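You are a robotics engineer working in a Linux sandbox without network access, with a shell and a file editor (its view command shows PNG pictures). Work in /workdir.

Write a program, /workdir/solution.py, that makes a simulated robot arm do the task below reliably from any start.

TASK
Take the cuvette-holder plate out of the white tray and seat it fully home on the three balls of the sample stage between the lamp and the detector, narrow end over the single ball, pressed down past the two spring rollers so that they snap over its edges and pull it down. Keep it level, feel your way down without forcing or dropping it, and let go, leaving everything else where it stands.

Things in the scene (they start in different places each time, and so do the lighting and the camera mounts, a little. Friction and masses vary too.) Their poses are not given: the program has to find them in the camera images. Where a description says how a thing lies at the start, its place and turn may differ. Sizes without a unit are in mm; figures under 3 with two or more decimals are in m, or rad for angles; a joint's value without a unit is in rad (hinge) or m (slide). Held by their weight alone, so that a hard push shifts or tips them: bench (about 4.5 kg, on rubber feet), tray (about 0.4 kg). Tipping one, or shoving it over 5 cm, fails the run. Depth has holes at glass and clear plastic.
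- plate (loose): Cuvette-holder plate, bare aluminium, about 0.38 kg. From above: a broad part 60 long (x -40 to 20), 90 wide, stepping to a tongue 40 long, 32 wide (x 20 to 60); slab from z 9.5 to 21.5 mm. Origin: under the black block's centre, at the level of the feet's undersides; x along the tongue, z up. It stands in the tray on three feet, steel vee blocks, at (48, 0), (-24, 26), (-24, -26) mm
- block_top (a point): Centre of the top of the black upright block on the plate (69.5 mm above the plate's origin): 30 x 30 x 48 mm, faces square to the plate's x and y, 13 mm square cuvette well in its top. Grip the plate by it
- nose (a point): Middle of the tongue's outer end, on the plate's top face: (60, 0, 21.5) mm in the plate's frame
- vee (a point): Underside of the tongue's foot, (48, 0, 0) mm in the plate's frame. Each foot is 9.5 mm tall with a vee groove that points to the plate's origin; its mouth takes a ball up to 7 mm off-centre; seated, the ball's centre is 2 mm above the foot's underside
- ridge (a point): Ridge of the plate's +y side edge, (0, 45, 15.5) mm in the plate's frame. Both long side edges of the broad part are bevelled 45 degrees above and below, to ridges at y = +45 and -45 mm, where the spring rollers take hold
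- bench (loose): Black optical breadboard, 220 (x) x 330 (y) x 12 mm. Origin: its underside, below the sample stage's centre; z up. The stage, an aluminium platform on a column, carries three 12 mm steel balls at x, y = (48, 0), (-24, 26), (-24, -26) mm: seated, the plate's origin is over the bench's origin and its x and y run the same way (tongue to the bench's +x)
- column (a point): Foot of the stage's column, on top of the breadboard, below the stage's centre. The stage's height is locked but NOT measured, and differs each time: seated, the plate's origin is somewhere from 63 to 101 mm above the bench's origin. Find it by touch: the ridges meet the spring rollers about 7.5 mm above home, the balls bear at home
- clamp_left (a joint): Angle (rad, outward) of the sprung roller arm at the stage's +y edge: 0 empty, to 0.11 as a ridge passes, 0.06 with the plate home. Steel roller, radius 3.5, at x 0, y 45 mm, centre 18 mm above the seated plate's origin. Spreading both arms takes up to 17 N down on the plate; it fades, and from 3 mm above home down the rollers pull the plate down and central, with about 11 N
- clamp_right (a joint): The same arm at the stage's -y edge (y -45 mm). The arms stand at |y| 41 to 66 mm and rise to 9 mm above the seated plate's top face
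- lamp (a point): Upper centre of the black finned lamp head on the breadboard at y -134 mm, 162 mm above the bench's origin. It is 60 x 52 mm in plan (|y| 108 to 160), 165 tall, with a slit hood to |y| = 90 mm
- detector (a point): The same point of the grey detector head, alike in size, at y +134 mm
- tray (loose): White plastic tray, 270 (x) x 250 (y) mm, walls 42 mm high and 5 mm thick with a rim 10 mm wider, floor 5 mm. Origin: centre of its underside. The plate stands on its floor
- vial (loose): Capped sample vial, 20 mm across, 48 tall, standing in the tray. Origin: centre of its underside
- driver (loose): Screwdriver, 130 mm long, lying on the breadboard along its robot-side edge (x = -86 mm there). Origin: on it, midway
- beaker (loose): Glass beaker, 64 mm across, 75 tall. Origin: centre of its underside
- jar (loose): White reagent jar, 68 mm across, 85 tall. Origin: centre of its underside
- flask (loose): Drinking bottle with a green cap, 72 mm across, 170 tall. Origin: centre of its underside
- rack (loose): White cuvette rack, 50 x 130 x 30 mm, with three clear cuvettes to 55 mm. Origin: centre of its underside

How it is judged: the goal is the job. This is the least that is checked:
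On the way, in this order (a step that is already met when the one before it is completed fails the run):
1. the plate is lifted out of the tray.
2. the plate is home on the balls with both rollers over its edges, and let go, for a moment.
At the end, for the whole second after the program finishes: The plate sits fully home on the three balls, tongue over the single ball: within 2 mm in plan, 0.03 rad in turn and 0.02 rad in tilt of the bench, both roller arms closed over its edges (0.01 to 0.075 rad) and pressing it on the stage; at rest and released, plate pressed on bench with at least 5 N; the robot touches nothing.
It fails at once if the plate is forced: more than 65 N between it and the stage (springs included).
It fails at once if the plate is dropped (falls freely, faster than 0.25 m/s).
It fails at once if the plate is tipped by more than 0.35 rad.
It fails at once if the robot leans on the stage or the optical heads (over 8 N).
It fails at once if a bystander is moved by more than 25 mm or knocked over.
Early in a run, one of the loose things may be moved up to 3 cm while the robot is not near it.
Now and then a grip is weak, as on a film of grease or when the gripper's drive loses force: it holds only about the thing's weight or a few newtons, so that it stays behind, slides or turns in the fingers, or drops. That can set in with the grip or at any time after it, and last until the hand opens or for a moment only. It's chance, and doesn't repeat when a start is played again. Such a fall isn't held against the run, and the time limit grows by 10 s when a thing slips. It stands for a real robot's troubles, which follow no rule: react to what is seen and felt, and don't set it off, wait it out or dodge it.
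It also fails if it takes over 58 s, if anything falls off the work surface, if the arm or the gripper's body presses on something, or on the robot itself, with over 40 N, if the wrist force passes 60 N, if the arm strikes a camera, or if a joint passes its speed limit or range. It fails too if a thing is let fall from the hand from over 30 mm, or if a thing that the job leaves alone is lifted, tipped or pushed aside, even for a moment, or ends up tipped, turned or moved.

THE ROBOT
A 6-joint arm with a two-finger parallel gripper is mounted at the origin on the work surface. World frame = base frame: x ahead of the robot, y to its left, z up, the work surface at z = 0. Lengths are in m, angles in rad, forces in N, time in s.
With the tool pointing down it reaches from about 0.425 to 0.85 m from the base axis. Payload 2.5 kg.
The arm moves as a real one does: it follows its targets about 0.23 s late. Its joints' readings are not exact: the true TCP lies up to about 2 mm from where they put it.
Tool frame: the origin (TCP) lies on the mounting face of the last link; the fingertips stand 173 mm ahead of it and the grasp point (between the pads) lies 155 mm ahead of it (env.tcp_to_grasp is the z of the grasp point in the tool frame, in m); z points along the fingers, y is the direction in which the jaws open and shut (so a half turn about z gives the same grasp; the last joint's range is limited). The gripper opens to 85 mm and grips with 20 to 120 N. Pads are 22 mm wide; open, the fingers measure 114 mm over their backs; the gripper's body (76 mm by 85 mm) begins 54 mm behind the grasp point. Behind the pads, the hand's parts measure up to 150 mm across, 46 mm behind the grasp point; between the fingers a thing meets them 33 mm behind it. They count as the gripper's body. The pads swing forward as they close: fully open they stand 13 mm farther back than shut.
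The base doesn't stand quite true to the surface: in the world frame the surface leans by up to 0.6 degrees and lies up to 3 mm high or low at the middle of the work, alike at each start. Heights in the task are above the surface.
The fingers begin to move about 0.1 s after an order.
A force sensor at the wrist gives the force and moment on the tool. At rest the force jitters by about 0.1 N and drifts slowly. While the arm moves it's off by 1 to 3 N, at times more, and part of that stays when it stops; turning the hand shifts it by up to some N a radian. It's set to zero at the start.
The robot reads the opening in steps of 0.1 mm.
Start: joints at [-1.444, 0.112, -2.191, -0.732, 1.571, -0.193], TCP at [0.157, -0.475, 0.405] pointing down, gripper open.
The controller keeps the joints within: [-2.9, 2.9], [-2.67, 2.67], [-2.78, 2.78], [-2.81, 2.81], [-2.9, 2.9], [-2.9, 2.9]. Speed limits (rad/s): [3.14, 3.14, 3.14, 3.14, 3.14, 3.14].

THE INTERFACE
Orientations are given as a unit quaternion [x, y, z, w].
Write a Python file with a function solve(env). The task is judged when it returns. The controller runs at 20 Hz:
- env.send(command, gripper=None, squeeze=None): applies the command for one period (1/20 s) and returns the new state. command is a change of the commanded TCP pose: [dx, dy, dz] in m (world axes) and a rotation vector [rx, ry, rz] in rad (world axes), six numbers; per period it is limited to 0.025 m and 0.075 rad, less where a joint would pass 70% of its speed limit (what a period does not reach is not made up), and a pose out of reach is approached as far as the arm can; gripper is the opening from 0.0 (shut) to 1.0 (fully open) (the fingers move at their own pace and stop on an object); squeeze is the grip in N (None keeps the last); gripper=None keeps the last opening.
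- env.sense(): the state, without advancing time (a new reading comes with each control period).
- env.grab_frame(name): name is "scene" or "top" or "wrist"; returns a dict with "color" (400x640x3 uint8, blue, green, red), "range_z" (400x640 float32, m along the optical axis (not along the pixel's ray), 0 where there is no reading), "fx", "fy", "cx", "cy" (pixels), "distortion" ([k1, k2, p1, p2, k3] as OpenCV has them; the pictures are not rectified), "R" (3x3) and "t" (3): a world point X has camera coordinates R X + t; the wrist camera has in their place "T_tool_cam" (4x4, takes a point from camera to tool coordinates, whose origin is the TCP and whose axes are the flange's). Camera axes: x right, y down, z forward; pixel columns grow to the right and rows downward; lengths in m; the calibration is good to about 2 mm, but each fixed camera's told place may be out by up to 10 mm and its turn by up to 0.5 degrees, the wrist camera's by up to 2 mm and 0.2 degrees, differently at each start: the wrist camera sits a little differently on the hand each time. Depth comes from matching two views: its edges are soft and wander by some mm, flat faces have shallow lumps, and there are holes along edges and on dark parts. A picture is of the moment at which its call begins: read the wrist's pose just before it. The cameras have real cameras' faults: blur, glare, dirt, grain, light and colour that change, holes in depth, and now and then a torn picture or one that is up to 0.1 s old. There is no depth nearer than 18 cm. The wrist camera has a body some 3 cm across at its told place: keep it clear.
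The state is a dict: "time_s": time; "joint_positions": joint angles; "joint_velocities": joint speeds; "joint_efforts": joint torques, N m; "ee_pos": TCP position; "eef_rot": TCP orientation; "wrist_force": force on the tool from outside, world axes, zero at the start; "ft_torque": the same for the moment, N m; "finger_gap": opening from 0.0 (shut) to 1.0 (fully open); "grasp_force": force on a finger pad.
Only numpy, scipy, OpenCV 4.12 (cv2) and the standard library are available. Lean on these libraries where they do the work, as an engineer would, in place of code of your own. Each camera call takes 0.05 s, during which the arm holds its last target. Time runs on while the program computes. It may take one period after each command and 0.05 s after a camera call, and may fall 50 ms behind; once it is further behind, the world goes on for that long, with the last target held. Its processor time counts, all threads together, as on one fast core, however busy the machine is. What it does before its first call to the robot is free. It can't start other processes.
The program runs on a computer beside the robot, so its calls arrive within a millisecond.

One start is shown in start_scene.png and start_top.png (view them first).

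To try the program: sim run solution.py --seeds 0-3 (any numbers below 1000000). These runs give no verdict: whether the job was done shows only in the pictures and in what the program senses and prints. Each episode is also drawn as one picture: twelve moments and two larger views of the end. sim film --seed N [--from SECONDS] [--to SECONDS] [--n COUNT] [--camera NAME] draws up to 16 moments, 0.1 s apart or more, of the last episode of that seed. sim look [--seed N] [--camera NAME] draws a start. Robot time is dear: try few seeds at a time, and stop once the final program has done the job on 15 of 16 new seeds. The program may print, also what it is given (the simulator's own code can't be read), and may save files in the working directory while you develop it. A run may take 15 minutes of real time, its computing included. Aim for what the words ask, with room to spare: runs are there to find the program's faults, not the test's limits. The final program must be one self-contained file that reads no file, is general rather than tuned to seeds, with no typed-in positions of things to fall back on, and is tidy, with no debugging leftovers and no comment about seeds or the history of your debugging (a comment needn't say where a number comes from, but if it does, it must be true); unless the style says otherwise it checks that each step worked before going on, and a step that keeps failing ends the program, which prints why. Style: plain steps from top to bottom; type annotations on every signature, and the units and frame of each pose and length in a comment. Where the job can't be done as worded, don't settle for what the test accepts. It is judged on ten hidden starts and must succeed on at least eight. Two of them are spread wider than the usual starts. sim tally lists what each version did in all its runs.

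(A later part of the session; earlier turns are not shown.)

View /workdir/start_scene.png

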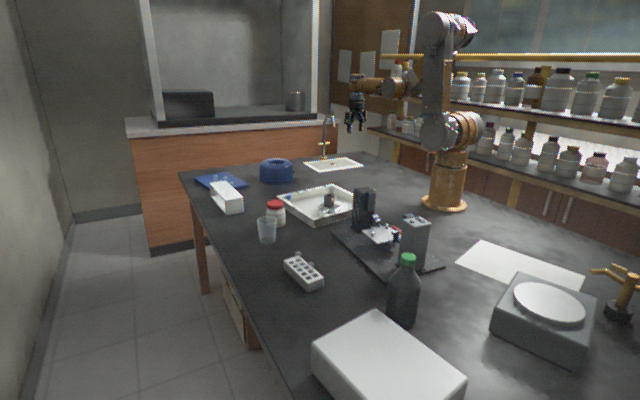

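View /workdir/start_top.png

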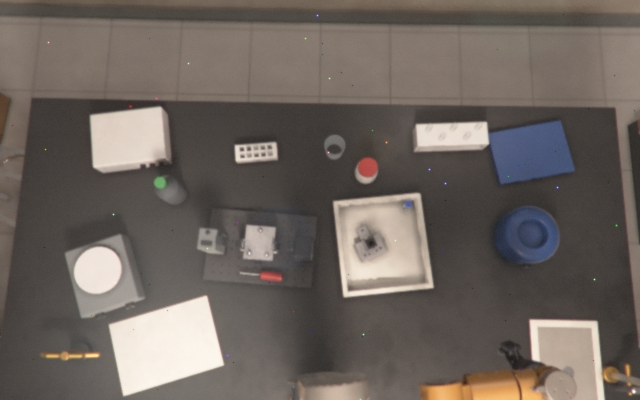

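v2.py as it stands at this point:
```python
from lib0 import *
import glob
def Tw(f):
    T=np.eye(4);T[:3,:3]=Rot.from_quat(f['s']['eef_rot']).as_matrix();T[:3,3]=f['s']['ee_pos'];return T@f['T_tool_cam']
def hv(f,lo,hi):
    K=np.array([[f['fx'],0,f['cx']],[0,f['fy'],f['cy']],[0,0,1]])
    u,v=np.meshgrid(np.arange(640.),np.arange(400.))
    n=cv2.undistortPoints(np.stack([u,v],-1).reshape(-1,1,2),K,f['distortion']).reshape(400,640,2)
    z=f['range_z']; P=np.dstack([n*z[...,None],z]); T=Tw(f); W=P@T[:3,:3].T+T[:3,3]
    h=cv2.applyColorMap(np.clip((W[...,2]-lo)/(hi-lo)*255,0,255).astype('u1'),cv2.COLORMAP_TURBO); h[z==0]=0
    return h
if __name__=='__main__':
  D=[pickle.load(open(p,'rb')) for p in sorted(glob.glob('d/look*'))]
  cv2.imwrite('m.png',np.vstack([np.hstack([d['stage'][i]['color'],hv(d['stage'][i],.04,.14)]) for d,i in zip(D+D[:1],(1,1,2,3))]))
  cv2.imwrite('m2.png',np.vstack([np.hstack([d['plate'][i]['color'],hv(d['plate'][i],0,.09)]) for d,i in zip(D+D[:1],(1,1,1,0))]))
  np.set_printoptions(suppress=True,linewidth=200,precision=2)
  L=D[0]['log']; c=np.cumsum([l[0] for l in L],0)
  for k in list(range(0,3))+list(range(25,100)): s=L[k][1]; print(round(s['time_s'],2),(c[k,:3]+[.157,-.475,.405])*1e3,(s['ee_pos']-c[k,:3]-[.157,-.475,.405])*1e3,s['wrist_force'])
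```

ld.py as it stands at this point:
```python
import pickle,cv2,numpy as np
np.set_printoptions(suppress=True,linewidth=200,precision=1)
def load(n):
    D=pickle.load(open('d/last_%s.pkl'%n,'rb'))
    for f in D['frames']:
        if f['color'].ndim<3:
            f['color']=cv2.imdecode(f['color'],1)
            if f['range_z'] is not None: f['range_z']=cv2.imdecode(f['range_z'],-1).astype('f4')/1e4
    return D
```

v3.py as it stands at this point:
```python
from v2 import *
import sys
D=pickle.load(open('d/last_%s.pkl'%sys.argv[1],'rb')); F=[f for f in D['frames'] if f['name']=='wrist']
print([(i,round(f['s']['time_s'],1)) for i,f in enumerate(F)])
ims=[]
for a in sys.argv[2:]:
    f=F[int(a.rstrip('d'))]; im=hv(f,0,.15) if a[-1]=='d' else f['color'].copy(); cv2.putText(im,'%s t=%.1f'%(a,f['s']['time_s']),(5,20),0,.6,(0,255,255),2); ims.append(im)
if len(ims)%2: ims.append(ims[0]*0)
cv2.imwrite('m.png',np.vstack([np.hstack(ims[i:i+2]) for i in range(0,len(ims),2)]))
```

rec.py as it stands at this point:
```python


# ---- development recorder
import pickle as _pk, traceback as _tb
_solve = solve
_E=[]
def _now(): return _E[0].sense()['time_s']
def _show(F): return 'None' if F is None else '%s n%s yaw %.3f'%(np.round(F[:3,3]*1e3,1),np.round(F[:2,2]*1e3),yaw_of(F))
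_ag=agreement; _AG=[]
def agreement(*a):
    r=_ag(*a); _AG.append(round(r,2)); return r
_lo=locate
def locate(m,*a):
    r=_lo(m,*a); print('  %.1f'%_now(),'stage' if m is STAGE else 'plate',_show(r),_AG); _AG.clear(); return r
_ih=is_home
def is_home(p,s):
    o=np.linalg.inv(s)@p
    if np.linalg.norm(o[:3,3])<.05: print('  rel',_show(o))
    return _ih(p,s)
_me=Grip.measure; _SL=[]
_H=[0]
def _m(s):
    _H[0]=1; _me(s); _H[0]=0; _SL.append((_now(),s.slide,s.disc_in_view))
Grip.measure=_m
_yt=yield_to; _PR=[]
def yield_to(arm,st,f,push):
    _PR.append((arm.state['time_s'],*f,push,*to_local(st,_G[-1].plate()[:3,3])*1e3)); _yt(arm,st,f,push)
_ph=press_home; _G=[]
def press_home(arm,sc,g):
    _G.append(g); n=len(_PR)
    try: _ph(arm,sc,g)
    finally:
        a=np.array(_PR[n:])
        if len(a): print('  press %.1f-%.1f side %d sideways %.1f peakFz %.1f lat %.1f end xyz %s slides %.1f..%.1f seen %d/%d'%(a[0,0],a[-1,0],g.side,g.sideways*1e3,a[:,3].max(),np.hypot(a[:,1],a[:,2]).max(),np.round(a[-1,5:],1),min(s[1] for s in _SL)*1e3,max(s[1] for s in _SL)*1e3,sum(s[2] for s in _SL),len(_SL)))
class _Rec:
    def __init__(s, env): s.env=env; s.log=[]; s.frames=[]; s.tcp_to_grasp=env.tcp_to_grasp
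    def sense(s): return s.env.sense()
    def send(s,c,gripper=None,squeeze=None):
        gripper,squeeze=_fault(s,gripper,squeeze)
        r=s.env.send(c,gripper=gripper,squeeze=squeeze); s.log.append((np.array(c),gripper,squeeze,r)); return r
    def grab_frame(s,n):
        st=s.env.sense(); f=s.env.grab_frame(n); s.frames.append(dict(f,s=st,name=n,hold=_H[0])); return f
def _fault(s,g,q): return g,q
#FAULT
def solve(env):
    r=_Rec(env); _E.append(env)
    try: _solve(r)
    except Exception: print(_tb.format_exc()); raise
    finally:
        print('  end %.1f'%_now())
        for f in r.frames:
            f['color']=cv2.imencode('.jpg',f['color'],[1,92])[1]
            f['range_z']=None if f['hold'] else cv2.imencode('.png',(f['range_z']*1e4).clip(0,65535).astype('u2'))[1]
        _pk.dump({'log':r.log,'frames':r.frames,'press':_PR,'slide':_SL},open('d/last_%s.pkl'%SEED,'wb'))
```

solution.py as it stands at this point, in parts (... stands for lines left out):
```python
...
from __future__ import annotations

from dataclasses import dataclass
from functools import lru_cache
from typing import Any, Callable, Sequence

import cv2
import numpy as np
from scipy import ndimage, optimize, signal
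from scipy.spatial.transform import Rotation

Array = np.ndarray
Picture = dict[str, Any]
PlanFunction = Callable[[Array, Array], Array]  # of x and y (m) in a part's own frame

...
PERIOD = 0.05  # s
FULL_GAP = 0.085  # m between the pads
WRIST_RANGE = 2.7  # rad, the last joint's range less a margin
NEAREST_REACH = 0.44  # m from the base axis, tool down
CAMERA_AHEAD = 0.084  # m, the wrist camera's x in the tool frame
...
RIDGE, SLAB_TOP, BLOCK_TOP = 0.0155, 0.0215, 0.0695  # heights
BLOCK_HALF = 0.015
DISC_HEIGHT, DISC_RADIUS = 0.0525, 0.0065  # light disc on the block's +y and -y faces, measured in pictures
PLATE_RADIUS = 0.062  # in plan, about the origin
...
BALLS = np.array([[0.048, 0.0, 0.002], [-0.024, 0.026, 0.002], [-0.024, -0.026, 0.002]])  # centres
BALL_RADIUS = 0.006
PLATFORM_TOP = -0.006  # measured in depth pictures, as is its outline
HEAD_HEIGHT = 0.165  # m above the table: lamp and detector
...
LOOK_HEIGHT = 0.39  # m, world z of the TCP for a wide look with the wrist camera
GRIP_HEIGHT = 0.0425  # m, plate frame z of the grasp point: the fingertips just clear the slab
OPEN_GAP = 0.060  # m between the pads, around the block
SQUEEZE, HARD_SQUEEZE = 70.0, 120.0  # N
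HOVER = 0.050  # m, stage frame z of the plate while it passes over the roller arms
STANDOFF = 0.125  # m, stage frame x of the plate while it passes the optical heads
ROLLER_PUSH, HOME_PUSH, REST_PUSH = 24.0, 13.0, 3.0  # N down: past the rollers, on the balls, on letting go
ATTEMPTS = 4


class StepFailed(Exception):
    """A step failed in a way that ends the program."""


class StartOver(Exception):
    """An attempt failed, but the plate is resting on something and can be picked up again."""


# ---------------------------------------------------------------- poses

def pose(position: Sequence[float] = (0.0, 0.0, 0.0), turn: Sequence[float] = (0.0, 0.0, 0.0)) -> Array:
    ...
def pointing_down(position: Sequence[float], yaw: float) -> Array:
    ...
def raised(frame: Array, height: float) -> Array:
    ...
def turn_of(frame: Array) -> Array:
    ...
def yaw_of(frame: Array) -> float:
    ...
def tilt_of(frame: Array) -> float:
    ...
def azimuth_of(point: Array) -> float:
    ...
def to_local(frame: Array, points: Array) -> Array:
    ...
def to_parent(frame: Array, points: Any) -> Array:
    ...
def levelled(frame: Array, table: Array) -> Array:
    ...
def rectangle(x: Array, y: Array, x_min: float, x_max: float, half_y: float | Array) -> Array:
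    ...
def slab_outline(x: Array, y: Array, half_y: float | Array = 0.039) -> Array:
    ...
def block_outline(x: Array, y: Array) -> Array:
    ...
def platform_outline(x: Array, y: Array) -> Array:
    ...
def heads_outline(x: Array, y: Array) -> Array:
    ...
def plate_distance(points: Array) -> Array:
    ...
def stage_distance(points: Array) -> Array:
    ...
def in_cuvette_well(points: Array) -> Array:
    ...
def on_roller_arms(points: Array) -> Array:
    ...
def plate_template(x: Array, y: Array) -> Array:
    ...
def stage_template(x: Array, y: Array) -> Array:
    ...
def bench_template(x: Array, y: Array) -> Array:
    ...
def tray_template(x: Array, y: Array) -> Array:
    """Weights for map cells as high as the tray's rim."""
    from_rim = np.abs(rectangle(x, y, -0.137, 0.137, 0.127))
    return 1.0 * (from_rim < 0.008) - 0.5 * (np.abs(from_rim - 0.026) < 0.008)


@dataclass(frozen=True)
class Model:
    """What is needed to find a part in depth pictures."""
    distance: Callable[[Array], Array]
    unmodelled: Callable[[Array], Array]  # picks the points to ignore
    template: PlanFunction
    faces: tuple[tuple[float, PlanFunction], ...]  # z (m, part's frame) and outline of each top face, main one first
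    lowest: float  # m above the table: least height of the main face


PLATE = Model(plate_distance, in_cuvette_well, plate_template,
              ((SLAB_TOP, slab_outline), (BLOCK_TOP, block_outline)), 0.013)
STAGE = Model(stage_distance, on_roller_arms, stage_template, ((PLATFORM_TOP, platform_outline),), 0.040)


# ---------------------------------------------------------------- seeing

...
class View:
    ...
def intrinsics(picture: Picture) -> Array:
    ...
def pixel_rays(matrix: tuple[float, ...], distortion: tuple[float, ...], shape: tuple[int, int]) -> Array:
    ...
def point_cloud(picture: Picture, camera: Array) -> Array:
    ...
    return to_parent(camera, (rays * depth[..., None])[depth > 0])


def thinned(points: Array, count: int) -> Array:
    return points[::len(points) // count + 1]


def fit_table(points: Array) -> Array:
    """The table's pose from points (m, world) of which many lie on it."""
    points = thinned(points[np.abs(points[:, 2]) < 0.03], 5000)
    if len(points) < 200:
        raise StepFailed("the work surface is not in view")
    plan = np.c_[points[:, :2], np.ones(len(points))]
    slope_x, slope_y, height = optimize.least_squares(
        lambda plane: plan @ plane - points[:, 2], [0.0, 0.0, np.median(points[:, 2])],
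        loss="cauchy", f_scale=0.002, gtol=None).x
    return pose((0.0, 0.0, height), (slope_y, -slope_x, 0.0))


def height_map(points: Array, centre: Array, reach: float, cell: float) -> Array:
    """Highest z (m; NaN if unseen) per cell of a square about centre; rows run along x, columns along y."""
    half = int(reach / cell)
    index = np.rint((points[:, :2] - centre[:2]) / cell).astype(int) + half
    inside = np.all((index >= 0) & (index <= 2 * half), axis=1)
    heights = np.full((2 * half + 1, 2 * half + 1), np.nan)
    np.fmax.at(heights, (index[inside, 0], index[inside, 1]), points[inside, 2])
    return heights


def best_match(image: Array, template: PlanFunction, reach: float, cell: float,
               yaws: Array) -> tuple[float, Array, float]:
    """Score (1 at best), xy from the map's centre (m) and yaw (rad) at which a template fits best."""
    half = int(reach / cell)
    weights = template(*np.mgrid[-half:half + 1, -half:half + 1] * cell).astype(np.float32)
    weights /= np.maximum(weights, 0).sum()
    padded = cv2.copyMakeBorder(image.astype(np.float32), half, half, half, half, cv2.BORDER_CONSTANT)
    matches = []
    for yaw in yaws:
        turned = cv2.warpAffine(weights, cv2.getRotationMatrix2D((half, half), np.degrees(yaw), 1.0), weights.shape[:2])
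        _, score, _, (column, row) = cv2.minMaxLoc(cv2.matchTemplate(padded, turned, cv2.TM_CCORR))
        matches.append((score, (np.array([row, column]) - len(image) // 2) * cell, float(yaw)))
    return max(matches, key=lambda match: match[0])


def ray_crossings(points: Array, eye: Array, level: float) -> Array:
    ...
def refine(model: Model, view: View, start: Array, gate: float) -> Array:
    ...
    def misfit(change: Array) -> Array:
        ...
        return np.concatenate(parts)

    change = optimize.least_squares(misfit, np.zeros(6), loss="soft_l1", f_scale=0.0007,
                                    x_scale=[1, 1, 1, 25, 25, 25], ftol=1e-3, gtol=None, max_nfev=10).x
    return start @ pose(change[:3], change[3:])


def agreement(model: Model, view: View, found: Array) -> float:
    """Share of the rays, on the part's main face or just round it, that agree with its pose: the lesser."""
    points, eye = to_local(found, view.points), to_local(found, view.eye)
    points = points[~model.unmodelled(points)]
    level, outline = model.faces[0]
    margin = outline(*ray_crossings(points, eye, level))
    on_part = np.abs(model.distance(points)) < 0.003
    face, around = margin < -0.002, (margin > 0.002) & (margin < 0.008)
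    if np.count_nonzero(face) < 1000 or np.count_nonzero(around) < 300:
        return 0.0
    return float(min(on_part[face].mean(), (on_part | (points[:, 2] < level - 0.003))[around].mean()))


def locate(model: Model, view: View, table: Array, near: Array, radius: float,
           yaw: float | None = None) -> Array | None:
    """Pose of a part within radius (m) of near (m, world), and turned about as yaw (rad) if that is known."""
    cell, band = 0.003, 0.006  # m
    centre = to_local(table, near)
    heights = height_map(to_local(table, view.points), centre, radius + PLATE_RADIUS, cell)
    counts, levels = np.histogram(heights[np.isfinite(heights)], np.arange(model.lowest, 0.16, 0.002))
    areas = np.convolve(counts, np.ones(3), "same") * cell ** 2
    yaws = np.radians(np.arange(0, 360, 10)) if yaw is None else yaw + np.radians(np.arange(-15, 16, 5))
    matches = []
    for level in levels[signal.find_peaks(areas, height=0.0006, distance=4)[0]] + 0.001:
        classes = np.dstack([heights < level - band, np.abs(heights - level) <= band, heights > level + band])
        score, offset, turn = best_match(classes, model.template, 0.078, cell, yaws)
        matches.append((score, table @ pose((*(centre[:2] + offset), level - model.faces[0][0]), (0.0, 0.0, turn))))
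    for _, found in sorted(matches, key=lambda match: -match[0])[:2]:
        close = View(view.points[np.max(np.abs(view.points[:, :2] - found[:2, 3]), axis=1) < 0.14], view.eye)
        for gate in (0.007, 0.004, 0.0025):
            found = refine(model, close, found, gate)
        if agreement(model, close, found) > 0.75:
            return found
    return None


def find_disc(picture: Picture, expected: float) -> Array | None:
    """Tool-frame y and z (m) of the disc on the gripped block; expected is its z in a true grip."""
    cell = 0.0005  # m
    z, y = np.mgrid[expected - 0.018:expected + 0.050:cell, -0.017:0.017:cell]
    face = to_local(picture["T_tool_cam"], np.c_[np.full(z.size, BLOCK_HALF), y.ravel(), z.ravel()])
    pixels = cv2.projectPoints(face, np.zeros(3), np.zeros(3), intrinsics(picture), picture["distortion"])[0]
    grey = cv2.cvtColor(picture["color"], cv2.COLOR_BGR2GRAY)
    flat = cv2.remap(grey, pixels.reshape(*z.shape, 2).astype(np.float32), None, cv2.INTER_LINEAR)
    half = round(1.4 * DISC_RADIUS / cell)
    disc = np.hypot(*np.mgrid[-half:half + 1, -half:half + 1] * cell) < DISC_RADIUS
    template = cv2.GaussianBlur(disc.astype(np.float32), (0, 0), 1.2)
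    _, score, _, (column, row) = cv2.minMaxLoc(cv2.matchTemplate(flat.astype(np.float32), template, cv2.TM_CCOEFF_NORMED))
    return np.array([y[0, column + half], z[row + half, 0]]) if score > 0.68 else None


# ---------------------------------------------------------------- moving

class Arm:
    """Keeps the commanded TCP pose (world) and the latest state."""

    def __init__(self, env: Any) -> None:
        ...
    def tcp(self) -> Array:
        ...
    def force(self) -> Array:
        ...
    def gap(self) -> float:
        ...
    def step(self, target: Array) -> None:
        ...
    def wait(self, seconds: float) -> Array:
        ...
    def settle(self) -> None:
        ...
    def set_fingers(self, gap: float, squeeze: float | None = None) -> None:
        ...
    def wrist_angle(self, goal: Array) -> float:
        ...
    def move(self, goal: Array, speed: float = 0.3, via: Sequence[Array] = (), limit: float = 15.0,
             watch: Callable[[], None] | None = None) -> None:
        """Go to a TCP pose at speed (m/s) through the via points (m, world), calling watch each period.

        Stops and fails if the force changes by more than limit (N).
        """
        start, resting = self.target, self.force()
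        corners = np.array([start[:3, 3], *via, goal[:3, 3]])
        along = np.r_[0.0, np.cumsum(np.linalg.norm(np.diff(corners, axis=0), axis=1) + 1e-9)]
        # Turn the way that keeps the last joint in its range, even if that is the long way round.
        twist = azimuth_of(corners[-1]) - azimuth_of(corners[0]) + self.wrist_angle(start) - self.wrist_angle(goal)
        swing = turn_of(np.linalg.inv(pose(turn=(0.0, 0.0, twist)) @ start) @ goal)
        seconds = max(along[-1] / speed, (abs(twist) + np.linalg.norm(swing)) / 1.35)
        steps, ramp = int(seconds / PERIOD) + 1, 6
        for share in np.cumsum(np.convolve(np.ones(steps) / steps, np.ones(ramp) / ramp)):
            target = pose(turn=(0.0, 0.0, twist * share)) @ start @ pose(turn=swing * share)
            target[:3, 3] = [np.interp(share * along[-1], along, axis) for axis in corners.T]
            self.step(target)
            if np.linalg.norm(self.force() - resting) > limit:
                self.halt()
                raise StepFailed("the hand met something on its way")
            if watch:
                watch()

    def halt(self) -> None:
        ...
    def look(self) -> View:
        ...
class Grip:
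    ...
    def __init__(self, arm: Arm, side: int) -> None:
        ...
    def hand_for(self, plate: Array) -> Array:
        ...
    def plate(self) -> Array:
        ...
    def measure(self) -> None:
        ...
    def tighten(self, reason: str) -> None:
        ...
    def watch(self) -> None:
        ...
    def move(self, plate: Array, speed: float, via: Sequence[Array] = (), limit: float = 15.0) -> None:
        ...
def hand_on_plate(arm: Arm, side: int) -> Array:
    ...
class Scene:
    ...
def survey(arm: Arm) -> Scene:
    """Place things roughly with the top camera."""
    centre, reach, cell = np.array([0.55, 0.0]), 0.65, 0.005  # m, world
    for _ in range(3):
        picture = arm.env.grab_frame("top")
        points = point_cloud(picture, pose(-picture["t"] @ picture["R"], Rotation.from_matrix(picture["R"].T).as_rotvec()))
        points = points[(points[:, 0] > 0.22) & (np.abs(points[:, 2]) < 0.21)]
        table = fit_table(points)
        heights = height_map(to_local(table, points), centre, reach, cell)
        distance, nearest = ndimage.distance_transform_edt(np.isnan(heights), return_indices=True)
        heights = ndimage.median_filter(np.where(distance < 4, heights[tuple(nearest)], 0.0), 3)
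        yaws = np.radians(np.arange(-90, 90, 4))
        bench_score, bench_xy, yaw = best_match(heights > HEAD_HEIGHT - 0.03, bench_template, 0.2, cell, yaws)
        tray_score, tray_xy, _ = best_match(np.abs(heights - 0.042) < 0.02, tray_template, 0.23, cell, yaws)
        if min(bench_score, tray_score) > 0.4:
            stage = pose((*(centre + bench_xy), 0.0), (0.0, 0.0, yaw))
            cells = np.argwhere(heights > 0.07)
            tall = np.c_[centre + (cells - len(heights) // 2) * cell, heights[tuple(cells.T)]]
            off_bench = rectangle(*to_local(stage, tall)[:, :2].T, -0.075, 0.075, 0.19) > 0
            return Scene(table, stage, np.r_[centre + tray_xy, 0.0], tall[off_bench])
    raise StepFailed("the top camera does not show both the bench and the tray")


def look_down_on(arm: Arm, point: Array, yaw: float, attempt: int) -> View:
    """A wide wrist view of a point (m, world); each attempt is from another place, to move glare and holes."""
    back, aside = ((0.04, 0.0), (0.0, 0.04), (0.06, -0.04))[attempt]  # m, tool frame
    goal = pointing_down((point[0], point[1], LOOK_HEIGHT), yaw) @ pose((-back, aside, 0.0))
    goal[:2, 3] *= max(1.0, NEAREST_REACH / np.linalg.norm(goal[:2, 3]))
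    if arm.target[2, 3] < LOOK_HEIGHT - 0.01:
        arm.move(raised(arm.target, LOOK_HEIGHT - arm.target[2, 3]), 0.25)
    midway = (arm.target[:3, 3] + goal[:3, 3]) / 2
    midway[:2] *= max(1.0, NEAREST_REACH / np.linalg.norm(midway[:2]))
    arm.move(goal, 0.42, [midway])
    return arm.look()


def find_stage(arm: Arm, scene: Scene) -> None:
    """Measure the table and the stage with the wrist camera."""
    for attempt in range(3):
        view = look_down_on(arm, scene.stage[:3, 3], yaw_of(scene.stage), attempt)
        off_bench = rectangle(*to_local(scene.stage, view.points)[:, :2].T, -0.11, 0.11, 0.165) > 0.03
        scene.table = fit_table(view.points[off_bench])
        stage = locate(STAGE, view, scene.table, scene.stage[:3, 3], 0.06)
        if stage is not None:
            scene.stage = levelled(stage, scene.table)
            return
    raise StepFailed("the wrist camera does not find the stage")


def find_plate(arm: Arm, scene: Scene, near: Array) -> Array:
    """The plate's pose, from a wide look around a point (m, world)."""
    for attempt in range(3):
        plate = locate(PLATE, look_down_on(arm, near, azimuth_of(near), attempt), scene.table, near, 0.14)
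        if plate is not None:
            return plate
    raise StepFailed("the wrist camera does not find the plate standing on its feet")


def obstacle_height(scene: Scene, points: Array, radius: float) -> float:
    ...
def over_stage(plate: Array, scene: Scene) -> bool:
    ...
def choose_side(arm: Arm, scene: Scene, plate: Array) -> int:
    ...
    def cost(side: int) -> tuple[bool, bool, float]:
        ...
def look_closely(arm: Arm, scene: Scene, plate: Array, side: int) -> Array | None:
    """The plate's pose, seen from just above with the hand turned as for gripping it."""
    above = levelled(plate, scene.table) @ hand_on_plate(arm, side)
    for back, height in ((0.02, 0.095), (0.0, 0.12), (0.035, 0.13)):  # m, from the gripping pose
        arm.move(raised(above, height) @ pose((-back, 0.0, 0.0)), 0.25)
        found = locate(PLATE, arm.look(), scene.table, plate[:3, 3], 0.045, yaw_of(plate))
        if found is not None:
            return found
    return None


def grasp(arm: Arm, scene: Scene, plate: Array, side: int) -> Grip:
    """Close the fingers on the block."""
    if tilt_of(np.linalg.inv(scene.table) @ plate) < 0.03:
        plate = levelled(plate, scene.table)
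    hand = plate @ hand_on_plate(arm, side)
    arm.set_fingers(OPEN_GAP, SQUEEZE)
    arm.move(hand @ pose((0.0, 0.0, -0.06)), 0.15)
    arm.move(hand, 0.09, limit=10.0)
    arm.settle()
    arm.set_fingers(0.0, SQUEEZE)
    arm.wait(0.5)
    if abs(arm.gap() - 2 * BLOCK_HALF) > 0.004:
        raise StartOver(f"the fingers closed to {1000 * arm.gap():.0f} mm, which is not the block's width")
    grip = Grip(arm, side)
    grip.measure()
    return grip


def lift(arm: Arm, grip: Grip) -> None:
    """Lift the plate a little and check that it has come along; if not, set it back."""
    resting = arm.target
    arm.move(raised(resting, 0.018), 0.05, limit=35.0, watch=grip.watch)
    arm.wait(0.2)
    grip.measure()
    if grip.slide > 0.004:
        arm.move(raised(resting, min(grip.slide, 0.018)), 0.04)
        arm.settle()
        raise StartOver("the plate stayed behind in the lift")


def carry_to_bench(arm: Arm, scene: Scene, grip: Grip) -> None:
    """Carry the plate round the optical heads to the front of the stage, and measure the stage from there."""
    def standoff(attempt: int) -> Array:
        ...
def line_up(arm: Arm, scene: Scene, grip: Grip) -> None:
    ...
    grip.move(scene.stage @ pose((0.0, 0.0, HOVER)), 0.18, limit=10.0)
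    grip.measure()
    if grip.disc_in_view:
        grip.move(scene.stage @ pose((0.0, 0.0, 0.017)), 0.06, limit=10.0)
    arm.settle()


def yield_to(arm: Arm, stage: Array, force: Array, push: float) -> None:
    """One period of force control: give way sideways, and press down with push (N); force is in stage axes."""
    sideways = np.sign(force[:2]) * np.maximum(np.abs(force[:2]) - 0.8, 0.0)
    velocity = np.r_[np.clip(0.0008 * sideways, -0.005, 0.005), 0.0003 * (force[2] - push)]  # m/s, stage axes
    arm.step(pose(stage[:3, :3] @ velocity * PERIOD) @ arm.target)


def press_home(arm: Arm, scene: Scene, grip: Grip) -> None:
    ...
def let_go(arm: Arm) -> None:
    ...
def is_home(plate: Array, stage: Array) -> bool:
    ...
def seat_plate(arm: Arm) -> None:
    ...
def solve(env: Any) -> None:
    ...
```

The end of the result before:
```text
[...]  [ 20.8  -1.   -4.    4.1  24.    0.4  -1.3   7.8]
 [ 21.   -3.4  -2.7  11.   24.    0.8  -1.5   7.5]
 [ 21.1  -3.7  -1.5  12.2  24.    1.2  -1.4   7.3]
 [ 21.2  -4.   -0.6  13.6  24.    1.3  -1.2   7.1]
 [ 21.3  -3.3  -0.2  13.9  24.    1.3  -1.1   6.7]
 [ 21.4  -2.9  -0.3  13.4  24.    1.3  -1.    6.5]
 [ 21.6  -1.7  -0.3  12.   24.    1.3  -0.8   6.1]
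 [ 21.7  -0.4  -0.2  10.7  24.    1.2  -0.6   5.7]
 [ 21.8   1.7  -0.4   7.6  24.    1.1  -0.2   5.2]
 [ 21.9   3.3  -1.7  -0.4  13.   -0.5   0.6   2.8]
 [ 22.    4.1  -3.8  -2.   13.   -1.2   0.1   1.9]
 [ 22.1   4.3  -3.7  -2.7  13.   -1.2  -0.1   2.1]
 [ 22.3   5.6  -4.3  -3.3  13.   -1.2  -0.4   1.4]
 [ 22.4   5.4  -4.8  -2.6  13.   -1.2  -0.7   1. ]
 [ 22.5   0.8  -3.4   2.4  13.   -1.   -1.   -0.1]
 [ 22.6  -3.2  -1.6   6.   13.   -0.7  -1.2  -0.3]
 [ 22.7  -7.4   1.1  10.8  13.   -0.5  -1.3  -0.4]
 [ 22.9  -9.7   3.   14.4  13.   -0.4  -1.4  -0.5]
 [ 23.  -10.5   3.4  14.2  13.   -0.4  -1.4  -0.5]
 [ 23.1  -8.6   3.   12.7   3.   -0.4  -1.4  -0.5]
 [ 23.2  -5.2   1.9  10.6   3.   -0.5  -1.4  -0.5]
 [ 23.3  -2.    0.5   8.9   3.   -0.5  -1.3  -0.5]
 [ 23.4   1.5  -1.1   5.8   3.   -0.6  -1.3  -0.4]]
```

```bash
cd /workdir; cat > gof.sh <<'E'
#!/bin/bash
# usage: gof.sh seed delay_after_close n_periods gap_mm
cat solution.py rec.py | sed "s/%SEED/%$1/" > dev_$1.py
python3 - <<P
s=open('dev_$1.py').read()
s=s.replace('#FAULT','''_F={'t':None,'n':0}
def _fault(s,g,q):
    if g==0 and _F['t'] is None: _F['t']=_now()
    if _F['t'] is not None and _now()>_F['t']+$2 and _F['n']<=$3:
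        _F['n']+=1
        if _F['n']==1: print('  FAULT at %.1f'%_now())
        if g: _F['n']=999; return g,q
        return ($4/85 if _F['n']<=$3 else 0.),q
    return g,q
''')
open('dev_$1.py','w').write(s)
P
sim run dev_$1.py --seeds $1; rm dev_$1.py
E
chmod +x gof.sh; ./gof.sh 7 4.2 8 33; ./gof.sh 8 3.0 1 30.5; ./gof.sh 9 0.6 40 31
```

```text
seed 7: stopped at 68.00 s: out of time (68.0 s, 1.78 s of it while the program computed)
  peaks (forces smoothed over 0.04 s; joint_speed as a share of its limit): {'wrist_N': 20.21, 'joint_speed': 0.4}
  printed:
      2.6 stage [ 511.5 -186.5   64.7] n[-2. -8.] yaw -0.113 [1.0]
      5.0 plate [536.2 286.5  10.8] n[-2. -4.] yaw -1.266 [0.98]
      6.5 plate [536.7 286.6  11. ] n[-2. -7.] yaw -1.264 [0.98]
      FAULT at 12.7
    Squeezing harder: the grip has lost force.
    Starting over: the plate slipped out of the fingers.
      17.9 plate [659.  -35.2  10.8] n[135. 185.] yaw 1.352 [0.69, 0.82]
      19.6 plate [654.7 -36.2  11.5] n[136. 187.] yaw 1.493 [0.81]
      27.0 stage [ 513.6 -187.9   64.8] n[-3. -9.] yaw -0.116 [0.99]
      press 28.9-43.6 side -1 sideways 0.0 peakFz 22.5 lat 4.0 end xyz [-0.7  0.1 12.7] slides 0.0..0.0 seen 12/81
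      46.0 plate [ 507.7 -206.9   73.9] n[  7. 421.] yaw -0.132 [0.37, 0.82]
      rel [ -3.6 -19.5   9.3] n[-41. 426.] yaw -0.015
      press 52.0-63.8 side -1 sideways 0.0 peakFz 24.2 lat 9.4 end xyz [ 1.1  9.1 10.3] slides 0.0..0.0 seen 12/129
      66.0 plate [ 512.3 -185.3   70.7] n[105. 285.] yaw -0.206 [0.89]
      rel [-1.6  2.4  5.9] n[ 72. 303.] yaw -0.090
seed 7 drawn, picture: /workdir/pics/film_15_7.png
1 run
seed 8: ran (28.72 s, 0.82 s of it while the program computed)
  peaks (forces smoothed over 0.04 s; joint_speed as a share of its limit): {'wrist_N': 13.48, 'joint_speed': 0.44}
  printed:
      3.4 stage [562.  180.6  95.3] n[ -3. -10.] yaw 0.110 [1.0]
      5.7 plate [ 459.4 -215.4    7.1] n[-0. -4.] yaw -0.144 [0.98]
      7.9 plate [ 460.3 -216.2    7.3] n[ -2. -12.] yaw -0.150 [0.99]
      FAULT at 12.9
    Squeezing harder: the grip has lost force.
      16.2 stage [564.3 180.5  95.6] n[ -0. -12.] yaw 0.102 [0.99]
      press 19.0-25.1 side -1 sideways -2.0 peakFz 17.6 lat 8.7 end xyz [-0.  -0.2 -1.6] slides 0.0..11.5 seen 44/44
      27.4 plate [564.4 179.8  95.2] n[ -0. -15.] yaw 0.103 [0.9]
      rel [ 0.  -0.7 -0.3] n[-2. -9.] yaw 0.001
    The plate is home.
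      end 27.4
seed 8 drawn, picture: /workdir/pics/film_16_8.png
1 run
seed 9: ran (31.21 s, 1.01 s of it while the program computed)
  peaks (forces smoothed over 0.04 s; joint_speed as a share of its limit): {'wrist_N': 16.08, 'joint_speed': 0.26}
  printed:
      2.6 stage [ 429.2 -307.1  100.7] n[-6. -8.] yaw 0.111 [1.0]
      5.1 plate [600.5  92.4   9.8] n[-5. -7.] yaw 1.757 [0.98]
      6.6 plate [600.4  92.   10. ] n[-5. -6.] yaw 1.761 [0.99]
      FAULT at 9.2
    Squeezing harder: the grip has lost force.
    Starting over: the plate stayed behind in the lift.
      12.8 plate [600.5  92.4  10.1] n[-5. -6.] yaw 1.763 [0.99]
      20.3 stage [ 429.2 -306.8  100.6] n[-2. -5.] yaw 0.103 [0.99]
      press 23.1-27.6 side -1 sideways -0.5 peakFz 15.9 lat 10.3 end xyz [-0.5 -1.   0.1] slides 0.0..17.0 seen 41/41
      29.8 plate [ 429.2 -307.5  100.7] n[-4. -8.] yaw 0.112 [0.9]
      rel [-0.  -0.7  0.1] n[ 1. -3.] yaw 0.009
    The plate is home.
      end 29.8
seed 9 drawn, picture: /workdir/pics/film_17_9.png
1 run
```

```bash
cd /workdir; cat > v3.py <<'E'
from v2 import *
from ld import load
import sys
D=load(sys.argv[1]); F=[f for f in D['frames'] if f['name']=='wrist']
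ims=[]
for a in sys.argv[2:]:
    d=a[-1]=='d'; t=float(a.rstrip('d'))
    f=min([f for f in F if not d or f['range_z'] is not None],key=lambda f:abs(f['s']['time_s']-t)); im=hv(f,0,.15) if d else f['color'].copy(); cv2.putText(im,'t=%.1f'%(f['s']['time_s']),(5,20),0,.6,(0,255,255),2); ims.append(im)
if len(ims)%2: ims.append(ims[0]*0)
cv2.imwrite('m.png',np.vstack([np.hstack(ims[i:i+2]) for i in range(0,len(ims),2)]))
E
python3 v3.py 7 17.3 17.3d 19.2 22.3 26 43 45.5 51; python3 -c "
from ld import *
D=load(7); print(np.array(D['press'])[:230:6])
for c,g,q,s in D['log']:
  if 20<s['time_s']<23.5: print('%.2f'%s['time_s'],round(s['finger_gap']*85,1),s['wrist_force'],s['ee_pos']*1e3)
"; cp d/last_7.pkl d/last_f7.pkl
```

View /workdir/m.png

```text
Traceback (most recent call last):
  File "/workdir/v3.py", line 4, in <module>
    D=load(sys.argv[1]); F=[f for f in D['frames'] if f['name']=='wrist']
  File "/workdir/ld.py", line 4, in load
    D=pickle.load(open('d/last_%s.pkl'%n,'rb'))
                  ~~~~^^^^^^^^^^^^^^^^^^^^^^^^
FileNotFoundError: [Errno 2] No such file or directory: 'd/last_7.pkl'
Traceback (most recent call last):
  File "<string>", line 3, in <module>
    D=load(7); print(np.array(D['press'])[:230:6])
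  File "/workdir/ld.py", line 4, in load
    D=pickle.load(open('d/last_%s.pkl'%n,'rb'))
                  ~~~~^^^^^^^^^^^^^^^^^^^^^^^^
FileNotFoundError: [Errno 2] No such file or directory: 'd/last_7.pkl'
cp: cannot stat 'd/last_7.pkl': No such file or directory
```

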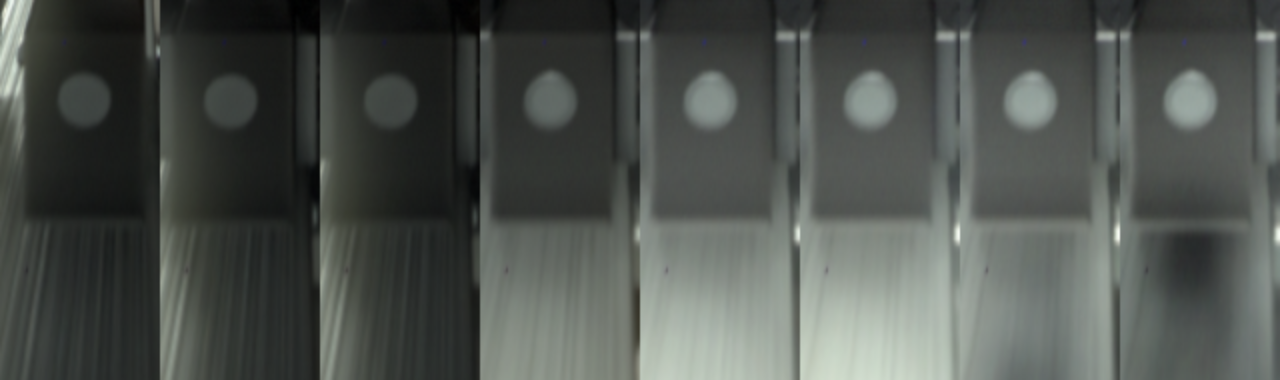

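```bash
cd /workdir; sim film --seed 7 --from 16 --to 46 --n 16 --camera wrist; ls -t pics | head -1
```

```text
picture: /workdir/pics/part_0_7.png
part_0_7.png
```

View /workdir/pics/part_0_7.png

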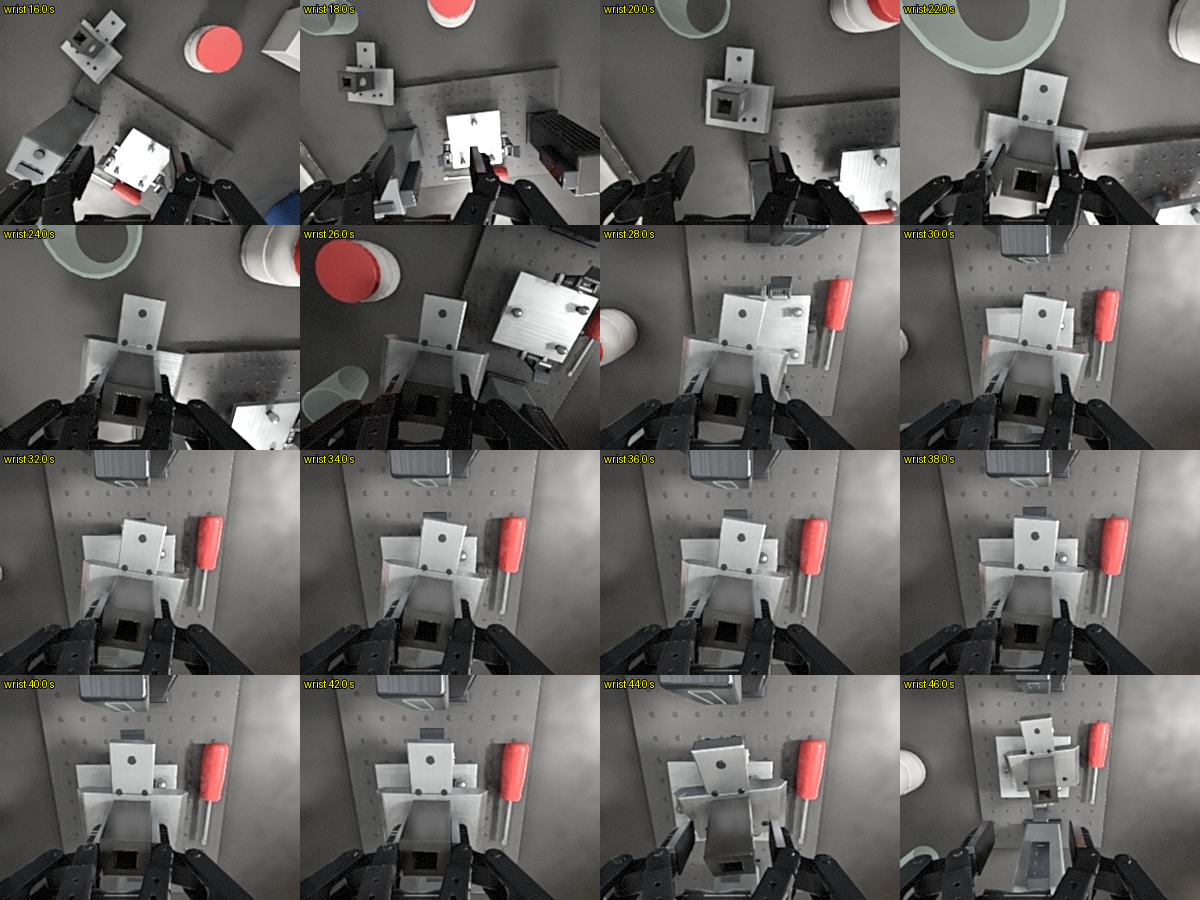

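```bash
cd /workdir; python3 - <<'E'
s=open('solution.py').read()
def rep(a,b):
    global s
    assert s.count(a)==1,a
    s=s.replace(a,b)
def between(a,b,new):
    global s
    i=s.index(a); j=s.index(b,i); s=s[:i]+new+s[j:]
rep("from scipy import ndimage, optimize, signal","from scipy import ndimage, optimize")
rep('''class StartOver(Exception):''','''class Bumped(StepFailed):
    """The hand met something during a move, and has stopped."""


class StartOver(Exception):''')
rep('raise StepFailed("the hand met something on its way")','raise Bumped("the hand met something on its way")')
between("def fit_table(","def height_map(",'''def fit_plane(points: Array) -> Array:
    """A frame on the plane that most of the points lie on, over their middle, in the points' own frame."""
    middle = np.median(points, axis=0)
    plan = np.c_[points[:, :2] - middle[:2], np.ones(len(points))]
    slope_x, slope_y, height = optimize.least_squares(
        lambda plane: plan @ plane - points[:, 2], [0.0, 0.0, middle[2]],
        jac=lambda _: plan.copy(), loss="cauchy", f_scale=0.002, gtol=None).x
    return pose((middle[0], middle[1], height), np.arctan([slope_y, -slope_x, 0.0]))


def fit_table(points: Array) -> Array:
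    """The table's pose from points (m, world) of which many lie on it."""
    points = points[np.abs(points[:, 2]) < 0.03]
    if len(points) < 200:
        raise StepFailed("the work surface is not in view")
    plane = fit_plane(thinned(points, 5000))
    return plane @ pose((*-plane[:2, 3], 0.0))


''')
rep('''def best_match(''','''def filled(heights: Array, cells: float) -> Array:
    """A height map with its holes filled from their edges, up to so many cells in; 0 beyond that."""
    distance, nearest = ndimage.distance_transform_edt(np.isnan(heights), return_indices=True)
    return np.where(distance <= cells, np.nan_to_num(heights)[tuple(nearest)], 0.0)


def best_match(''')
between("def agreement(","def find_disc(",'''def agreement(model: Model, view: View, found: Array) -> float:
    """Share of the rays that agree with a part's pose: the lesser for its main face and for a strip round it."""
    points, eye = to_local(found, view.points), to_local(found, view.eye)
    points = points[~model.unmodelled(points)]
    level, outline = model.faces[0]
    margin = outline(*ray_crossings(points, eye, level))
    on_part = np.abs(model.distance(points)) < 0.003
    face, around = margin < -0.002, (margin > 0.002) & (margin < 0.008)
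    if np.count_nonzero(face) < 1000 or np.count_nonzero(around) < 300:
        return 0.0
    return float(min(on_part[face].mean(), (on_part | (np.abs(points[:, 2] - level) > 0.003))[around].mean()))


def flat_patches(points: Array, centre: Array, reach: float, lowest: float) -> list[Array]:
    """Frames on the flat, raised patches that could be part of a main face, largest first; all in the table frame."""
    cell = 0.003  # m
    heights = filled(height_map(points, centre, reach, cell), 2)
    labels, _ = ndimage.label((np.abs(heights - ndimage.uniform_filter(heights, 3)) < 0.001) & (heights > lowest))
    areas = np.bincount(labels.ravel()) * cell ** 2
    patches = []
    for label in np.argsort(-areas):
        if label > 0 and 0.0002 < areas[label] < 0.01:
            cells = np.argwhere(labels == label)
            patch = fit_plane(np.c_[centre[:2] + (cells - len(heights) // 2) * cell, heights[labels == label]])
            if tilt_of(patch) < 0.7 and patch[2, 3] < 0.15:
                patches.append(patch)
    return patches[:8]


def locate(model: Model, view: View, table: Array, near: Array, radius: float,
           yaw: float | None = None) -> Array | None:
    """Pose of a part within radius (m) of near (m, world), and turned about as yaw (rad) if that is known."""
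    cell, band = 0.003, 0.006  # m
    yaws = np.radians(np.arange(0, 360, 10)) if yaw is None else yaw + np.radians(np.arange(-15, 16, 5))
    for patch in flat_patches(to_local(table, view.points), to_local(table, near), radius + 0.04, model.lowest):
        face = table @ patch
        close = View(view.points[np.max(np.abs(view.points[:, :2] - face[:2, 3]), axis=1) < 0.15], view.eye)
        heights = height_map(to_local(face, close.points), np.zeros(2), 0.11, cell)
        classes = np.dstack([heights < -band, np.abs(heights) <= band, heights > band])
        score, offset, turn = best_match(classes, model.template, 0.078, cell, yaws)
        if score < 0.25:
            continue
        found = face @ pose((*offset, -model.faces[0][0]), (0.0, 0.0, turn))
        for gate in (0.007, 0.004, 0.0025):
            found = refine(model, close, found, gate)
        if agreement(model, close, found) > 0.9:
            return found
    return None


''')
rep("(BLOCK_TOP, block_outline)), 0.013)","(BLOCK_TOP, block_outline)), 0.016)")
rep('''        heights = height_map(to_local(table, points), centre, reach, cell)
        distance, nearest = ndimage.distance_transform_edt(np.isnan(heights), return_indices=True)
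        heights = ndimage.median_filter(np.where(distance < 4, heights[tuple(nearest)], 0.0), 3)
''','''        heights = ndimage.median_filter(filled(height_map(to_local(table, points), centre, reach, cell), 4), 3)
''')
rep("((0.04, 0.0), (0.0, 0.04), (0.06, -0.04))[attempt]","((0.04, 0.0), (-0.02, 0.03), (0.10, -0.03))[attempt]")
rep('''    for attempt in range(3):
        plate = locate(PLATE, look_down_on(arm, near, azimuth_of(near), attempt), scene.table, near, 0.14)
''','''    yaw = azimuth_of(near) - np.clip(azimuth_of(arm.target[:3, 3]) - yaw_of(arm.target) + np.pi, 0, 2 * np.pi) + np.pi
    for attempt in range(3):
        plate = locate(PLATE, look_down_on(arm, near, yaw, attempt), scene.table, near, 0.16)
''')
rep("    yaw = azimuth_of(near) - np.clip(azimuth_of(arm.target[:3, 3]) - yaw_of(arm.target) + np.pi, 0, 2 * np.pi) + np.pi\n",
    "    yaw = yaw_of(arm.target) + azimuth_of(near) - azimuth_of(arm.target[:3, 3])  # leaves the last joint as it is\n")
rep('''        arm.move(raised(above, height) @ pose((-back, 0.0, 0.0)), 0.25)
''','''        goal = raised(above, height) @ pose((-back, 0.0, 0.0))
        arm.move(goal, 0.25, [np.r_[goal[:2, 3], max(goal[2, 3], arm.target[2, 3])]])
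''')
between("    grip.measure()\n    if grip.disc_in_view:\n        grip.move(scene.stage","def yield_to(",'''    grip.measure()
    if grip.disc_in_view:
        try:
            grip.move(scene.stage @ pose((0.0, 0.0, 0.017)), 0.05, limit=8.0)
        except Bumped:
            raise StartOver("the plate has slid down onto the stage") from None
    arm.settle()


''')
open('solution.py','w').write(s)
s=open('rec.py').read()
i=s.index("        for f in r.frames:"); body=s[i:]; s=s[:i]+"        _save(r)\ndef _save(r):\n    if 1:\n"+body.replace("        for f in r.frames:\n","        for f in r.frames:\n            if f['color'].ndim<3: continue\n")
s=s.replace("        gripper,squeeze=_fault","        if _now()>56 and not hasattr(s,'sv'): s.sv=1; _save(s)\n        gripper,squeeze=_fault")
open('rec.py','w').write(s)
E
cat > t4.py <<'E'
import solution as S, sys, time, glob
from solution import *
from ld import load
from v2 import Tw
ag=S.agreement; A=[]
def a2(*a): r=ag(*a); A.append(round(r,2)); return r
S.agreement=a2
bm=S.best_match
def b2(*a): r=bm(*a); A.append('s%.2f'%r[0]); return r
S.best_match=b2
for n in sys.argv[1:]:
    F=[f for f in load(n)['frames'] if f['name']=='wrist' and f['range_z'] is not None]; table=None
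    for f,g in zip(F[::2],F[1::2]):
        v=View(np.vstack([point_cloud(x,Tw(x)) for x in(f,g)]),Tw(g)[:3,3])
        if table is None: table=fit_table(v.points)
        for m in (STAGE,PLATE):
            t=time.time(); r=locate(m,v,table,np.r_[f['s']['ee_pos'][:2],0],.16)
            print(n,'%.1f'%f['s']['time_s'],'stage' if m is STAGE else 'plate',None if r is None else (r[:3,3]*1e3,round(yaw_of(r),3),round(tilt_of(r),3)),A,'%.2f'%(time.time()-t)); A.clear()
E
OMP_NUM_THREADS=1 python3 t4.py 4 6 8
```

```text
4 3.1 stage (array([479.6, 317.6,  91.3]), -0.173, 0.014) ['s0.85', 1.0] 0.64
4 3.1 plate None ['s0.43', 0.73, 's0.07', 's0.31', 0.49] 1.34
4 5.9 stage None [] 0.06
4 5.9 plate (array([ 541.2, -250.2,    4. ]), 2.407, 0.01) ['s0.76', 0.99] 0.54
4 8.6 stage None ['s0.14', 's0.06', 's0.05'] 0.80
4 8.6 plate (array([ 541.3, -252.1,    4.4]), 2.41, 0.011) ['s0.11', 's0.17', 's0.58', 0.98] 1.15
4 17.8 stage (array([478.6, 317.5,  92. ]), -0.169, 0.009) ['s0.66', 0.99] 0.38
4 17.8 plate None ['s0.33', 0.65, 's0.27', 0.49, 's0.28', 0.42] 1.10
4 27.4 stage None ['s0.21', 's0.20', 's0.04', 's0.06'] 0.68
4 27.4 plate (array([477.6, 317. ,  91.7]), -0.169, 0.011) ['s0.47', 0.91] 0.40
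6 3.0 stage (array([454.9, 265.5,  79.2]), -0.055, 0.014) ['s0.86', 1.0] 0.45
6 3.0 plate None ['s0.43', 0.72, 's0.09', 's0.23'] 0.78
6 5.5 stage None ['s-0.08'] 0.22
6 5.5 plate (array([ 606.9, -118.6,    8.6]), -3.054, 0.008) ['s0.68', 0.99] 0.46
6 8.0 stage None ['s0.11', 's0.12', 's0.07', 's0.00', 's0.06'] 1.26
6 8.0 plate (array([ 608.4, -119.2,    9.1]), -3.064, 0.014) ['s0.15', 's0.18', 's0.59', 0.98] 1.25
6 16.4 stage (array([455.1, 265.8,  79.6]), -0.06, 0.011) ['s0.69', 0.99] 0.38
6 16.4 plate None ['s0.33', 0.63, 's0.27', 0.51, 's0.33', 0.49] 1.11
6 26.2 stage None ['s0.19', 's0.19', 's0.05', 's0.04', 's0.01'] 0.87
6 26.2 plate (array([453.5, 265. ,  79.6]), -0.058, 0.009) ['s0.47', 0.91] 0.41
8 2.8 stage (array([562.1, 180.5,  95.3]), 0.11, 0.01) ['s0.83', 1.0] 0.60
8 2.8 plate None ['s0.40', 0.72, 's0.24', 's0.28', 0.38, 's0.25', 0.59] 1.58
8 5.2 stage None ['s0.05', 's-0.01', 's-0.00', 's0.03', 's0.06'] 0.90
8 5.2 plate (array([ 459.3, -215.4,    7.2]), -0.144, 0.004) ['s0.11', 's0.09', 's0.71', 0.98] 0.80
8 7.6 stage None ['s0.06', 's0.12', 's0.07', 's-0.06'] 0.76
8 7.6 plate (array([ 460.3, -216.3,    7.3]), -0.151, 0.011) ['s0.12', 's0.18', 's0.63', 0.99] 0.85
8 15.9 stage (array([564.3, 180.5,  95.6]), 0.102, 0.011) ['s0.75', 0.99] 0.43
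8 15.9 plate None ['s0.38', 0.61, 's0.24', 's0.17', 's0.10'] 0.92
8 27.1 stage None ['s0.22', 's0.05', 's0.09'] 0.54
8 27.1 plate None ['s0.48', 0.89, 's0.05', 's0.23', 's0.30', 0.58, 's0.16'] 1.24
```

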